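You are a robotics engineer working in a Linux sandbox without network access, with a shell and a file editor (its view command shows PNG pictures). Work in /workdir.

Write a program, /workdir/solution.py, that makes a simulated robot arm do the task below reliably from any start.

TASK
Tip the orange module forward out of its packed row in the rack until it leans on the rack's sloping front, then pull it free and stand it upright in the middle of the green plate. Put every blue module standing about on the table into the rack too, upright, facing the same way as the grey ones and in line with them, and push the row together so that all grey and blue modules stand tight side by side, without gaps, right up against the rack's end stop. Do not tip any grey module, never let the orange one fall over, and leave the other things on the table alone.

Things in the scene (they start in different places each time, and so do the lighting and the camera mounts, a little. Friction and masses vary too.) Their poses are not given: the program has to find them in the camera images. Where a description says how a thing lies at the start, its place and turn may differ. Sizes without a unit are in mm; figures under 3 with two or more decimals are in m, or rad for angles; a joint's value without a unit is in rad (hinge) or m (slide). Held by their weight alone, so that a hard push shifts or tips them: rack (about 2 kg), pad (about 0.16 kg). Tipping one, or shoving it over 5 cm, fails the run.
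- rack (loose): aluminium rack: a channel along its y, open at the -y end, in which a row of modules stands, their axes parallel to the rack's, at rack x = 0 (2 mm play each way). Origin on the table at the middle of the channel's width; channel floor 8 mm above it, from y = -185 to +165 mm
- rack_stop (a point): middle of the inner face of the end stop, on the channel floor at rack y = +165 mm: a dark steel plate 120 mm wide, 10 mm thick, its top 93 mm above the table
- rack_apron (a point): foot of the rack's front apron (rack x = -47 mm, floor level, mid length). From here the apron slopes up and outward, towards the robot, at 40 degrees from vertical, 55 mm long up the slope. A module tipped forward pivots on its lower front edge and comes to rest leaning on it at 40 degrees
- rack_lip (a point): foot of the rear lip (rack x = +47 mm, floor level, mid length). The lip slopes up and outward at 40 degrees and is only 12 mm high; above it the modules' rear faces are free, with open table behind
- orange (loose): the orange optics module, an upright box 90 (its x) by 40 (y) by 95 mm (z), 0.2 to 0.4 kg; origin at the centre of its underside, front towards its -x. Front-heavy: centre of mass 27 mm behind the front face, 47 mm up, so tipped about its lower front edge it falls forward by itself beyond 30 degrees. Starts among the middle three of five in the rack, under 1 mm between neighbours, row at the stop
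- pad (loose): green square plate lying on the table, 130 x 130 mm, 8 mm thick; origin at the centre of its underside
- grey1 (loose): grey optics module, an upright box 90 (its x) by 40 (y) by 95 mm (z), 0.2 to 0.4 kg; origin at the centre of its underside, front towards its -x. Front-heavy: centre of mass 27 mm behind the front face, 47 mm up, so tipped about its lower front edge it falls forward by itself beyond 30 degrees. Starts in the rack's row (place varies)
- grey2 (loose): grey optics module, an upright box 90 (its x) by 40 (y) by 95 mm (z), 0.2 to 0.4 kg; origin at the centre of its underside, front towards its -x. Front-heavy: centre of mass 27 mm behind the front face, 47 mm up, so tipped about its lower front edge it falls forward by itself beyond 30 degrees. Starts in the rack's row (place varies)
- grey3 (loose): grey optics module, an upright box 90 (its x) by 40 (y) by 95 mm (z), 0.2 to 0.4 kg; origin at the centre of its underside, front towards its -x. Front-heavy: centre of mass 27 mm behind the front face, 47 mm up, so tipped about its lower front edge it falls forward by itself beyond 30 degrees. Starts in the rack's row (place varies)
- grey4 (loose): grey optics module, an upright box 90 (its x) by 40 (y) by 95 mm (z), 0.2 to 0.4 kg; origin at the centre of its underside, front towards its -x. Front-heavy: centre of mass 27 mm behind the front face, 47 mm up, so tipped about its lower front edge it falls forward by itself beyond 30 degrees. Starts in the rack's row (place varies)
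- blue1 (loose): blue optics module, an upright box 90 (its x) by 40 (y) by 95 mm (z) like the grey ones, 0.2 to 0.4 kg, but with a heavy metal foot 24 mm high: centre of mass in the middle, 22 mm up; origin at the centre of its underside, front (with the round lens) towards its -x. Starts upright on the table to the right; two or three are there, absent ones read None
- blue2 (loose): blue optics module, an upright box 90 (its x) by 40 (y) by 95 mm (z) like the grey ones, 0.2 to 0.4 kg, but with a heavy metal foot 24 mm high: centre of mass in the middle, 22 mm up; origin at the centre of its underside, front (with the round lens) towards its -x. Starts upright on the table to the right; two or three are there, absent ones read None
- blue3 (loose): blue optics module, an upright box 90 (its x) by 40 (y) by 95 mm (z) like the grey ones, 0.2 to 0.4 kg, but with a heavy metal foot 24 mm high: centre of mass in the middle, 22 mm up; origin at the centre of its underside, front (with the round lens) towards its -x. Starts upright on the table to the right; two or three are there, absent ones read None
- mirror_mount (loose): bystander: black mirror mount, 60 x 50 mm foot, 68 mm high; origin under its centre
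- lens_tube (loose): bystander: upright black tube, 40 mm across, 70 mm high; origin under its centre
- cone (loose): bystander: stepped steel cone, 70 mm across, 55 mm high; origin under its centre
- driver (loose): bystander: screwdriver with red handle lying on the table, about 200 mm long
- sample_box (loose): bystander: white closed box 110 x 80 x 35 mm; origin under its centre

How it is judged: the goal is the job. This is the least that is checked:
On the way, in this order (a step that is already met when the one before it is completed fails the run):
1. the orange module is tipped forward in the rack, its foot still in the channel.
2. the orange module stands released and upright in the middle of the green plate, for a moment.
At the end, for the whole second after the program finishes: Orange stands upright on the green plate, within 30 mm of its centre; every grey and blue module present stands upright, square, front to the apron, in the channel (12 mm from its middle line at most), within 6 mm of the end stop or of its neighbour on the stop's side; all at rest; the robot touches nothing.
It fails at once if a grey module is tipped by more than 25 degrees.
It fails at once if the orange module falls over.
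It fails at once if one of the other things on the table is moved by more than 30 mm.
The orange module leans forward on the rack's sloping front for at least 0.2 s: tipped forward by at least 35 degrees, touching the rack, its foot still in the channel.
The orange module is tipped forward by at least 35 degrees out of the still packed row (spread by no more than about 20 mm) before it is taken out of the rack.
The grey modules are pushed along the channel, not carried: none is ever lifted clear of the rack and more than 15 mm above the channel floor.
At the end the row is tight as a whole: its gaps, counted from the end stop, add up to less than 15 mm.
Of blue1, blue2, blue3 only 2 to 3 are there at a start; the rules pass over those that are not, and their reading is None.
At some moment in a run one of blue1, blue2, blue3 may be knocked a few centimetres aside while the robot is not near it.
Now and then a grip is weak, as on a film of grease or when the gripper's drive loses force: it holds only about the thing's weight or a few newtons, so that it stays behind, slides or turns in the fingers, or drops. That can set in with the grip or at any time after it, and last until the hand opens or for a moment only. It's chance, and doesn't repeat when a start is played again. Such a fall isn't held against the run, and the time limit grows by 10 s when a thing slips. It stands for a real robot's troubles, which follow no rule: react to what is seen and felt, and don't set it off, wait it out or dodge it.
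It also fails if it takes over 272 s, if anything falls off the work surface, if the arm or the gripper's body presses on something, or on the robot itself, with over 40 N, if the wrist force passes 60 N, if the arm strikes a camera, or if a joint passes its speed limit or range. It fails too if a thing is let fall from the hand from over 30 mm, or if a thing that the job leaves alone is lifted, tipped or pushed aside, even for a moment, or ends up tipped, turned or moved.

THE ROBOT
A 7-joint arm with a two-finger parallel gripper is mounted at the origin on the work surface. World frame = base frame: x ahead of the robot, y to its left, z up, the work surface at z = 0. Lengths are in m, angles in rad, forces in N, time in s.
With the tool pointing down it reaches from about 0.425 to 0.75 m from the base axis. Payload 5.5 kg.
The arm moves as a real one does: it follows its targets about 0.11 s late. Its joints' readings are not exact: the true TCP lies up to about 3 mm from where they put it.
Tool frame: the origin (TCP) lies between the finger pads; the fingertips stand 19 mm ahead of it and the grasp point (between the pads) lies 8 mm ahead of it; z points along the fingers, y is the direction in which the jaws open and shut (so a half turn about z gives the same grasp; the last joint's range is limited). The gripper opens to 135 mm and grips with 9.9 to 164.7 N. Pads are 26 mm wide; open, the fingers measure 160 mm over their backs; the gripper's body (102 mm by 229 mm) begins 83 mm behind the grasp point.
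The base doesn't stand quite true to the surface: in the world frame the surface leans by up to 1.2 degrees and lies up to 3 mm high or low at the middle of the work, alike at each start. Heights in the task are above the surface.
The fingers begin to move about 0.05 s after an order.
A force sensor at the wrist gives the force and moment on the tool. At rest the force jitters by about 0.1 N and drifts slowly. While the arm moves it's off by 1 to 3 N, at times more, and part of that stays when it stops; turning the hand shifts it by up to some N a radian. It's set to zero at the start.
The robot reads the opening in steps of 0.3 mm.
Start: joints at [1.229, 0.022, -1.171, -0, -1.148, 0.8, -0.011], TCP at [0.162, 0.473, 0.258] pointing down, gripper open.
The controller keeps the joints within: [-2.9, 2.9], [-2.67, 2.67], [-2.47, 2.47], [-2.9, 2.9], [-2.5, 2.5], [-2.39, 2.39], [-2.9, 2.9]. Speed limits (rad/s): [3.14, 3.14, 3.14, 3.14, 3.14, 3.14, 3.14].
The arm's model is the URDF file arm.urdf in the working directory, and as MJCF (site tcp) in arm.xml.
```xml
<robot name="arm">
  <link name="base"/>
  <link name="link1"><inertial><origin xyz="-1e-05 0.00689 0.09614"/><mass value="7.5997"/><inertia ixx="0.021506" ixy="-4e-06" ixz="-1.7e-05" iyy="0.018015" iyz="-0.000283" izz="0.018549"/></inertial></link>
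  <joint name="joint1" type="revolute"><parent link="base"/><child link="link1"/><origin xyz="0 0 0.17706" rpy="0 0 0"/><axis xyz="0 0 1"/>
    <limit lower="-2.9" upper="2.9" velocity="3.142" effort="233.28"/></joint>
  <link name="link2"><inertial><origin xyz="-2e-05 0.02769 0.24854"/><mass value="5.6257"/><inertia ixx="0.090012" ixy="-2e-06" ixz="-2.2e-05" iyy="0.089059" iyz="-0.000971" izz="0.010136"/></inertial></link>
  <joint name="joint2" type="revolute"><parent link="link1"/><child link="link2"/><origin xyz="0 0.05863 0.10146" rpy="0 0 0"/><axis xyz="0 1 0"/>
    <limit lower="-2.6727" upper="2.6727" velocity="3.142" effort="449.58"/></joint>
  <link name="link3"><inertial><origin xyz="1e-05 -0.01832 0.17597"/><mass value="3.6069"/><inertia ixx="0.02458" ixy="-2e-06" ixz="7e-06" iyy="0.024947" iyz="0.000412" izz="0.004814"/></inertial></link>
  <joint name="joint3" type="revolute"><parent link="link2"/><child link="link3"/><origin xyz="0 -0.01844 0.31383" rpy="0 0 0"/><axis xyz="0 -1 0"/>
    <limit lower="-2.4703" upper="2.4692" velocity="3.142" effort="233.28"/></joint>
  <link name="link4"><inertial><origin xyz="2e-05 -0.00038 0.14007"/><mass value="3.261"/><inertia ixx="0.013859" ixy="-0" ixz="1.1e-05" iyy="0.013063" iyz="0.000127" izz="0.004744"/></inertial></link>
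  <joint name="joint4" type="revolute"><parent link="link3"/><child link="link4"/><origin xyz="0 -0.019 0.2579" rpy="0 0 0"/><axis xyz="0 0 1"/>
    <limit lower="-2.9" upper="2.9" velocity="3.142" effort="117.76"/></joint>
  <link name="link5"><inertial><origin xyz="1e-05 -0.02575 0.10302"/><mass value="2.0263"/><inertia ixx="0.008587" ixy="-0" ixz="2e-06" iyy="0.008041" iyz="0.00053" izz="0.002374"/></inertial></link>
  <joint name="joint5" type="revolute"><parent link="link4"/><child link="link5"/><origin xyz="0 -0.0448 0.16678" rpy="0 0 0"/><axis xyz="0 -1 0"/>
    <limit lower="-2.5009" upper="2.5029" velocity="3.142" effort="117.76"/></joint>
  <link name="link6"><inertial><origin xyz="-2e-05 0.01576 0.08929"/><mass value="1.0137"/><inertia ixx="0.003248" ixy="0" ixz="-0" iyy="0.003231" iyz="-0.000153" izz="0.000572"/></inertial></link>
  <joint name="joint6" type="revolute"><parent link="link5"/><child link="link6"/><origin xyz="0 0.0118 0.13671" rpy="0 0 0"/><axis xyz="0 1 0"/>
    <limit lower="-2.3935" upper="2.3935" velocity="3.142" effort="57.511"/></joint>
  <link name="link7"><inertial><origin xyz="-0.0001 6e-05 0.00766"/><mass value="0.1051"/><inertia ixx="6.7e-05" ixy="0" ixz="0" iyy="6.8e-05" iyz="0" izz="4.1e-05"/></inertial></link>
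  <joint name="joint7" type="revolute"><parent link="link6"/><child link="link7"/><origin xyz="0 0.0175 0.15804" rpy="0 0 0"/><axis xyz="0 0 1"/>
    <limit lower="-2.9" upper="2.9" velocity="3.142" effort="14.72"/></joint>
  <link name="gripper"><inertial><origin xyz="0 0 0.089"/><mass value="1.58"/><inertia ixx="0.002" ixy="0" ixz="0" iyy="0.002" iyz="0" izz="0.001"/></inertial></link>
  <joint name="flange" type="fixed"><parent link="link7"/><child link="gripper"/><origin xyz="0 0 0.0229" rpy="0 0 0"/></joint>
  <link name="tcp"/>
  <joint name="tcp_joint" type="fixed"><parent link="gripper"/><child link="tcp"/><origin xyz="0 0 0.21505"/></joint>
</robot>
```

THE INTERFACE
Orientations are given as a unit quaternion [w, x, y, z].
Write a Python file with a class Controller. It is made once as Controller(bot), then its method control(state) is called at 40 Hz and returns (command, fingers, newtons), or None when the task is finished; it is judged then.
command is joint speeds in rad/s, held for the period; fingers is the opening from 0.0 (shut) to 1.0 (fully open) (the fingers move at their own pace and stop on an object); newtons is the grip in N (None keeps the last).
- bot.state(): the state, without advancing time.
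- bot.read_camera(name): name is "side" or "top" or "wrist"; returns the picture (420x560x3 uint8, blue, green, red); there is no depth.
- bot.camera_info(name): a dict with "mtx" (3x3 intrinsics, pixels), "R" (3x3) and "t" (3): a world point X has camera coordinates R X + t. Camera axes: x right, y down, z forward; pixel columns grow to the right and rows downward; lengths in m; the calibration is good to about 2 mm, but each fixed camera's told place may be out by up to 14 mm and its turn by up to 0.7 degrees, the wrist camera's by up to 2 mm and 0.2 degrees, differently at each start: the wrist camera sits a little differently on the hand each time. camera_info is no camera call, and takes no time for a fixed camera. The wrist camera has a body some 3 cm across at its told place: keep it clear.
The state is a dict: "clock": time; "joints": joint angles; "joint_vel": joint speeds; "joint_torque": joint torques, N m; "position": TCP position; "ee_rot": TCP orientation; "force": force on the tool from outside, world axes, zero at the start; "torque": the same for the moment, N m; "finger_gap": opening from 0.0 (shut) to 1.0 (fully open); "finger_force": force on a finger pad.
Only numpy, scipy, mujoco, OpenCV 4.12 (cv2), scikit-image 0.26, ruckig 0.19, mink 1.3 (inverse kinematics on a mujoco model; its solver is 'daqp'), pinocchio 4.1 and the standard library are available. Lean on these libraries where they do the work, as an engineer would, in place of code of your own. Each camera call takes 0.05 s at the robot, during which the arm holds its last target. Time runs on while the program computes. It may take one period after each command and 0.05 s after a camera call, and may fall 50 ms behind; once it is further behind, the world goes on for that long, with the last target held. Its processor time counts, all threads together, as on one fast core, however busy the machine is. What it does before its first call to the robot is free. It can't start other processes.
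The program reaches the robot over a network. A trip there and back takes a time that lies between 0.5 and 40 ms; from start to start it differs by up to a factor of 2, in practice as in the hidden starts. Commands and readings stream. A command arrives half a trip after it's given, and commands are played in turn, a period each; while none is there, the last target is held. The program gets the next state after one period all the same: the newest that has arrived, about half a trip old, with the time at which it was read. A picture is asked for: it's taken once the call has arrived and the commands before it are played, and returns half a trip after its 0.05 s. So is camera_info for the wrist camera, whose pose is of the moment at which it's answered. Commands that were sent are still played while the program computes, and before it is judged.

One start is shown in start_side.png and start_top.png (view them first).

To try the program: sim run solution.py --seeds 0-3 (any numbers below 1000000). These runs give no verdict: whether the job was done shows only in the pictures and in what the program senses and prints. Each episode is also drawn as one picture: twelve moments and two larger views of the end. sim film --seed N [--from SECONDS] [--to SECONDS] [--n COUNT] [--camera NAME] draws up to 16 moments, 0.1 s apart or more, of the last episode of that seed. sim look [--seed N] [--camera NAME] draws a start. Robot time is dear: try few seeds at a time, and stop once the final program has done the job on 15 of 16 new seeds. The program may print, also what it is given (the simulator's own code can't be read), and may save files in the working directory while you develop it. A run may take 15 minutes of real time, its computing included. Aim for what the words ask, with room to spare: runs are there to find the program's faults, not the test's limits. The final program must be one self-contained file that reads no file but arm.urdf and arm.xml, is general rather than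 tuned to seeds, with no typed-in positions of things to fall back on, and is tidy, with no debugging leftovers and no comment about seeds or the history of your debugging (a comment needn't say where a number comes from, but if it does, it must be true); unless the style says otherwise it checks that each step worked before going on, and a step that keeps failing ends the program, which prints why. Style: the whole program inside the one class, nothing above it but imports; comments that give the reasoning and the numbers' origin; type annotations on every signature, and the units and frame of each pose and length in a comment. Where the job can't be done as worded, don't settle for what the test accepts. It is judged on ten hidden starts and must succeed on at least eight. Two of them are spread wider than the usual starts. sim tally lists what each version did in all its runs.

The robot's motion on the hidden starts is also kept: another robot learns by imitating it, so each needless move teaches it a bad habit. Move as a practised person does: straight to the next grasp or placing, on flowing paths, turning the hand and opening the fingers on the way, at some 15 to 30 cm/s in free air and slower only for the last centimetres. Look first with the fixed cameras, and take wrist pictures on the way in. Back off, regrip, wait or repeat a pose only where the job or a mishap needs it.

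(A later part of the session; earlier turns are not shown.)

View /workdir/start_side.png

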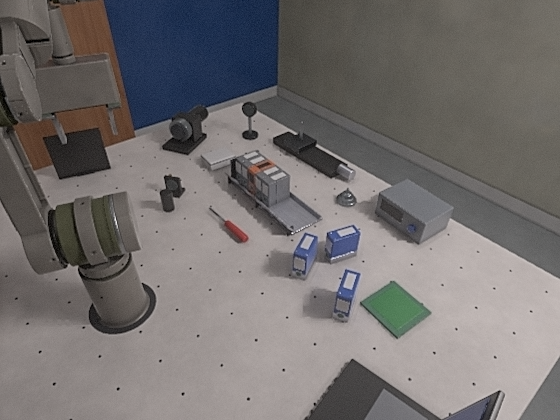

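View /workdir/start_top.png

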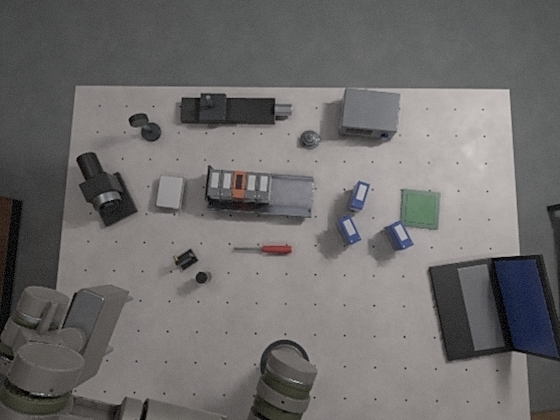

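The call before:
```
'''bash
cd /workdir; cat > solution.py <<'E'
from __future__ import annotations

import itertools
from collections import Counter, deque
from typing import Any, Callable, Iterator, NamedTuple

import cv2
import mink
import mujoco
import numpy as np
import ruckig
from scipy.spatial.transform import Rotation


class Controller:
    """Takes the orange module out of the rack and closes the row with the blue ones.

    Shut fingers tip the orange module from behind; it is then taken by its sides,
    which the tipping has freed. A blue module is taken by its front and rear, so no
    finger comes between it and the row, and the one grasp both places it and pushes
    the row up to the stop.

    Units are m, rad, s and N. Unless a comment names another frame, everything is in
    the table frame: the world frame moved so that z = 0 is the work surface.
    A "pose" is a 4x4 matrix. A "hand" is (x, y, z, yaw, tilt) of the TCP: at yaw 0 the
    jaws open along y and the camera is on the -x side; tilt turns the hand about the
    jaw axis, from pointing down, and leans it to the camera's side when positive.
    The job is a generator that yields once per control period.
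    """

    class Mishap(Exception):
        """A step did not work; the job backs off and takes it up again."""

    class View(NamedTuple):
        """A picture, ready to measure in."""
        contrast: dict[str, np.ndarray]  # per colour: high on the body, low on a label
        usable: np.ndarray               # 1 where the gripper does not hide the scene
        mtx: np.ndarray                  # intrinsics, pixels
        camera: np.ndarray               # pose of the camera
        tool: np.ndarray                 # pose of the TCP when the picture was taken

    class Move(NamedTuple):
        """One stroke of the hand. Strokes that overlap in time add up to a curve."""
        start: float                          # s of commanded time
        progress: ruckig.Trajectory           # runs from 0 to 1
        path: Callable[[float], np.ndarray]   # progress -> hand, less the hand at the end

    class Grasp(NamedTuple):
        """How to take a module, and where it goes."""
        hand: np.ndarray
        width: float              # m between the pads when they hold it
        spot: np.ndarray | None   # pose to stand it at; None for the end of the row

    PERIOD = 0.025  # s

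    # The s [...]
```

View /workdir/dev/a.png

```text
Traceback (most recent call last):
  File "/workdir/dev/t1.py", line 4, in <module>
    c.bot.im=d['t0']['im'];t=time.time();c._survey();print(time.time()-t,{k:desc(v) for k,v in c.modules.items()},desc(c.plate))
                                         ~~~~~~~~~^^
  File "/workdir/solution.py", line 665, in _survey
    raise self.Mishap("the top camera does not show the modules and the plate")
solution.Controller.Mishap: the top camera does not show the modules and the plate
```

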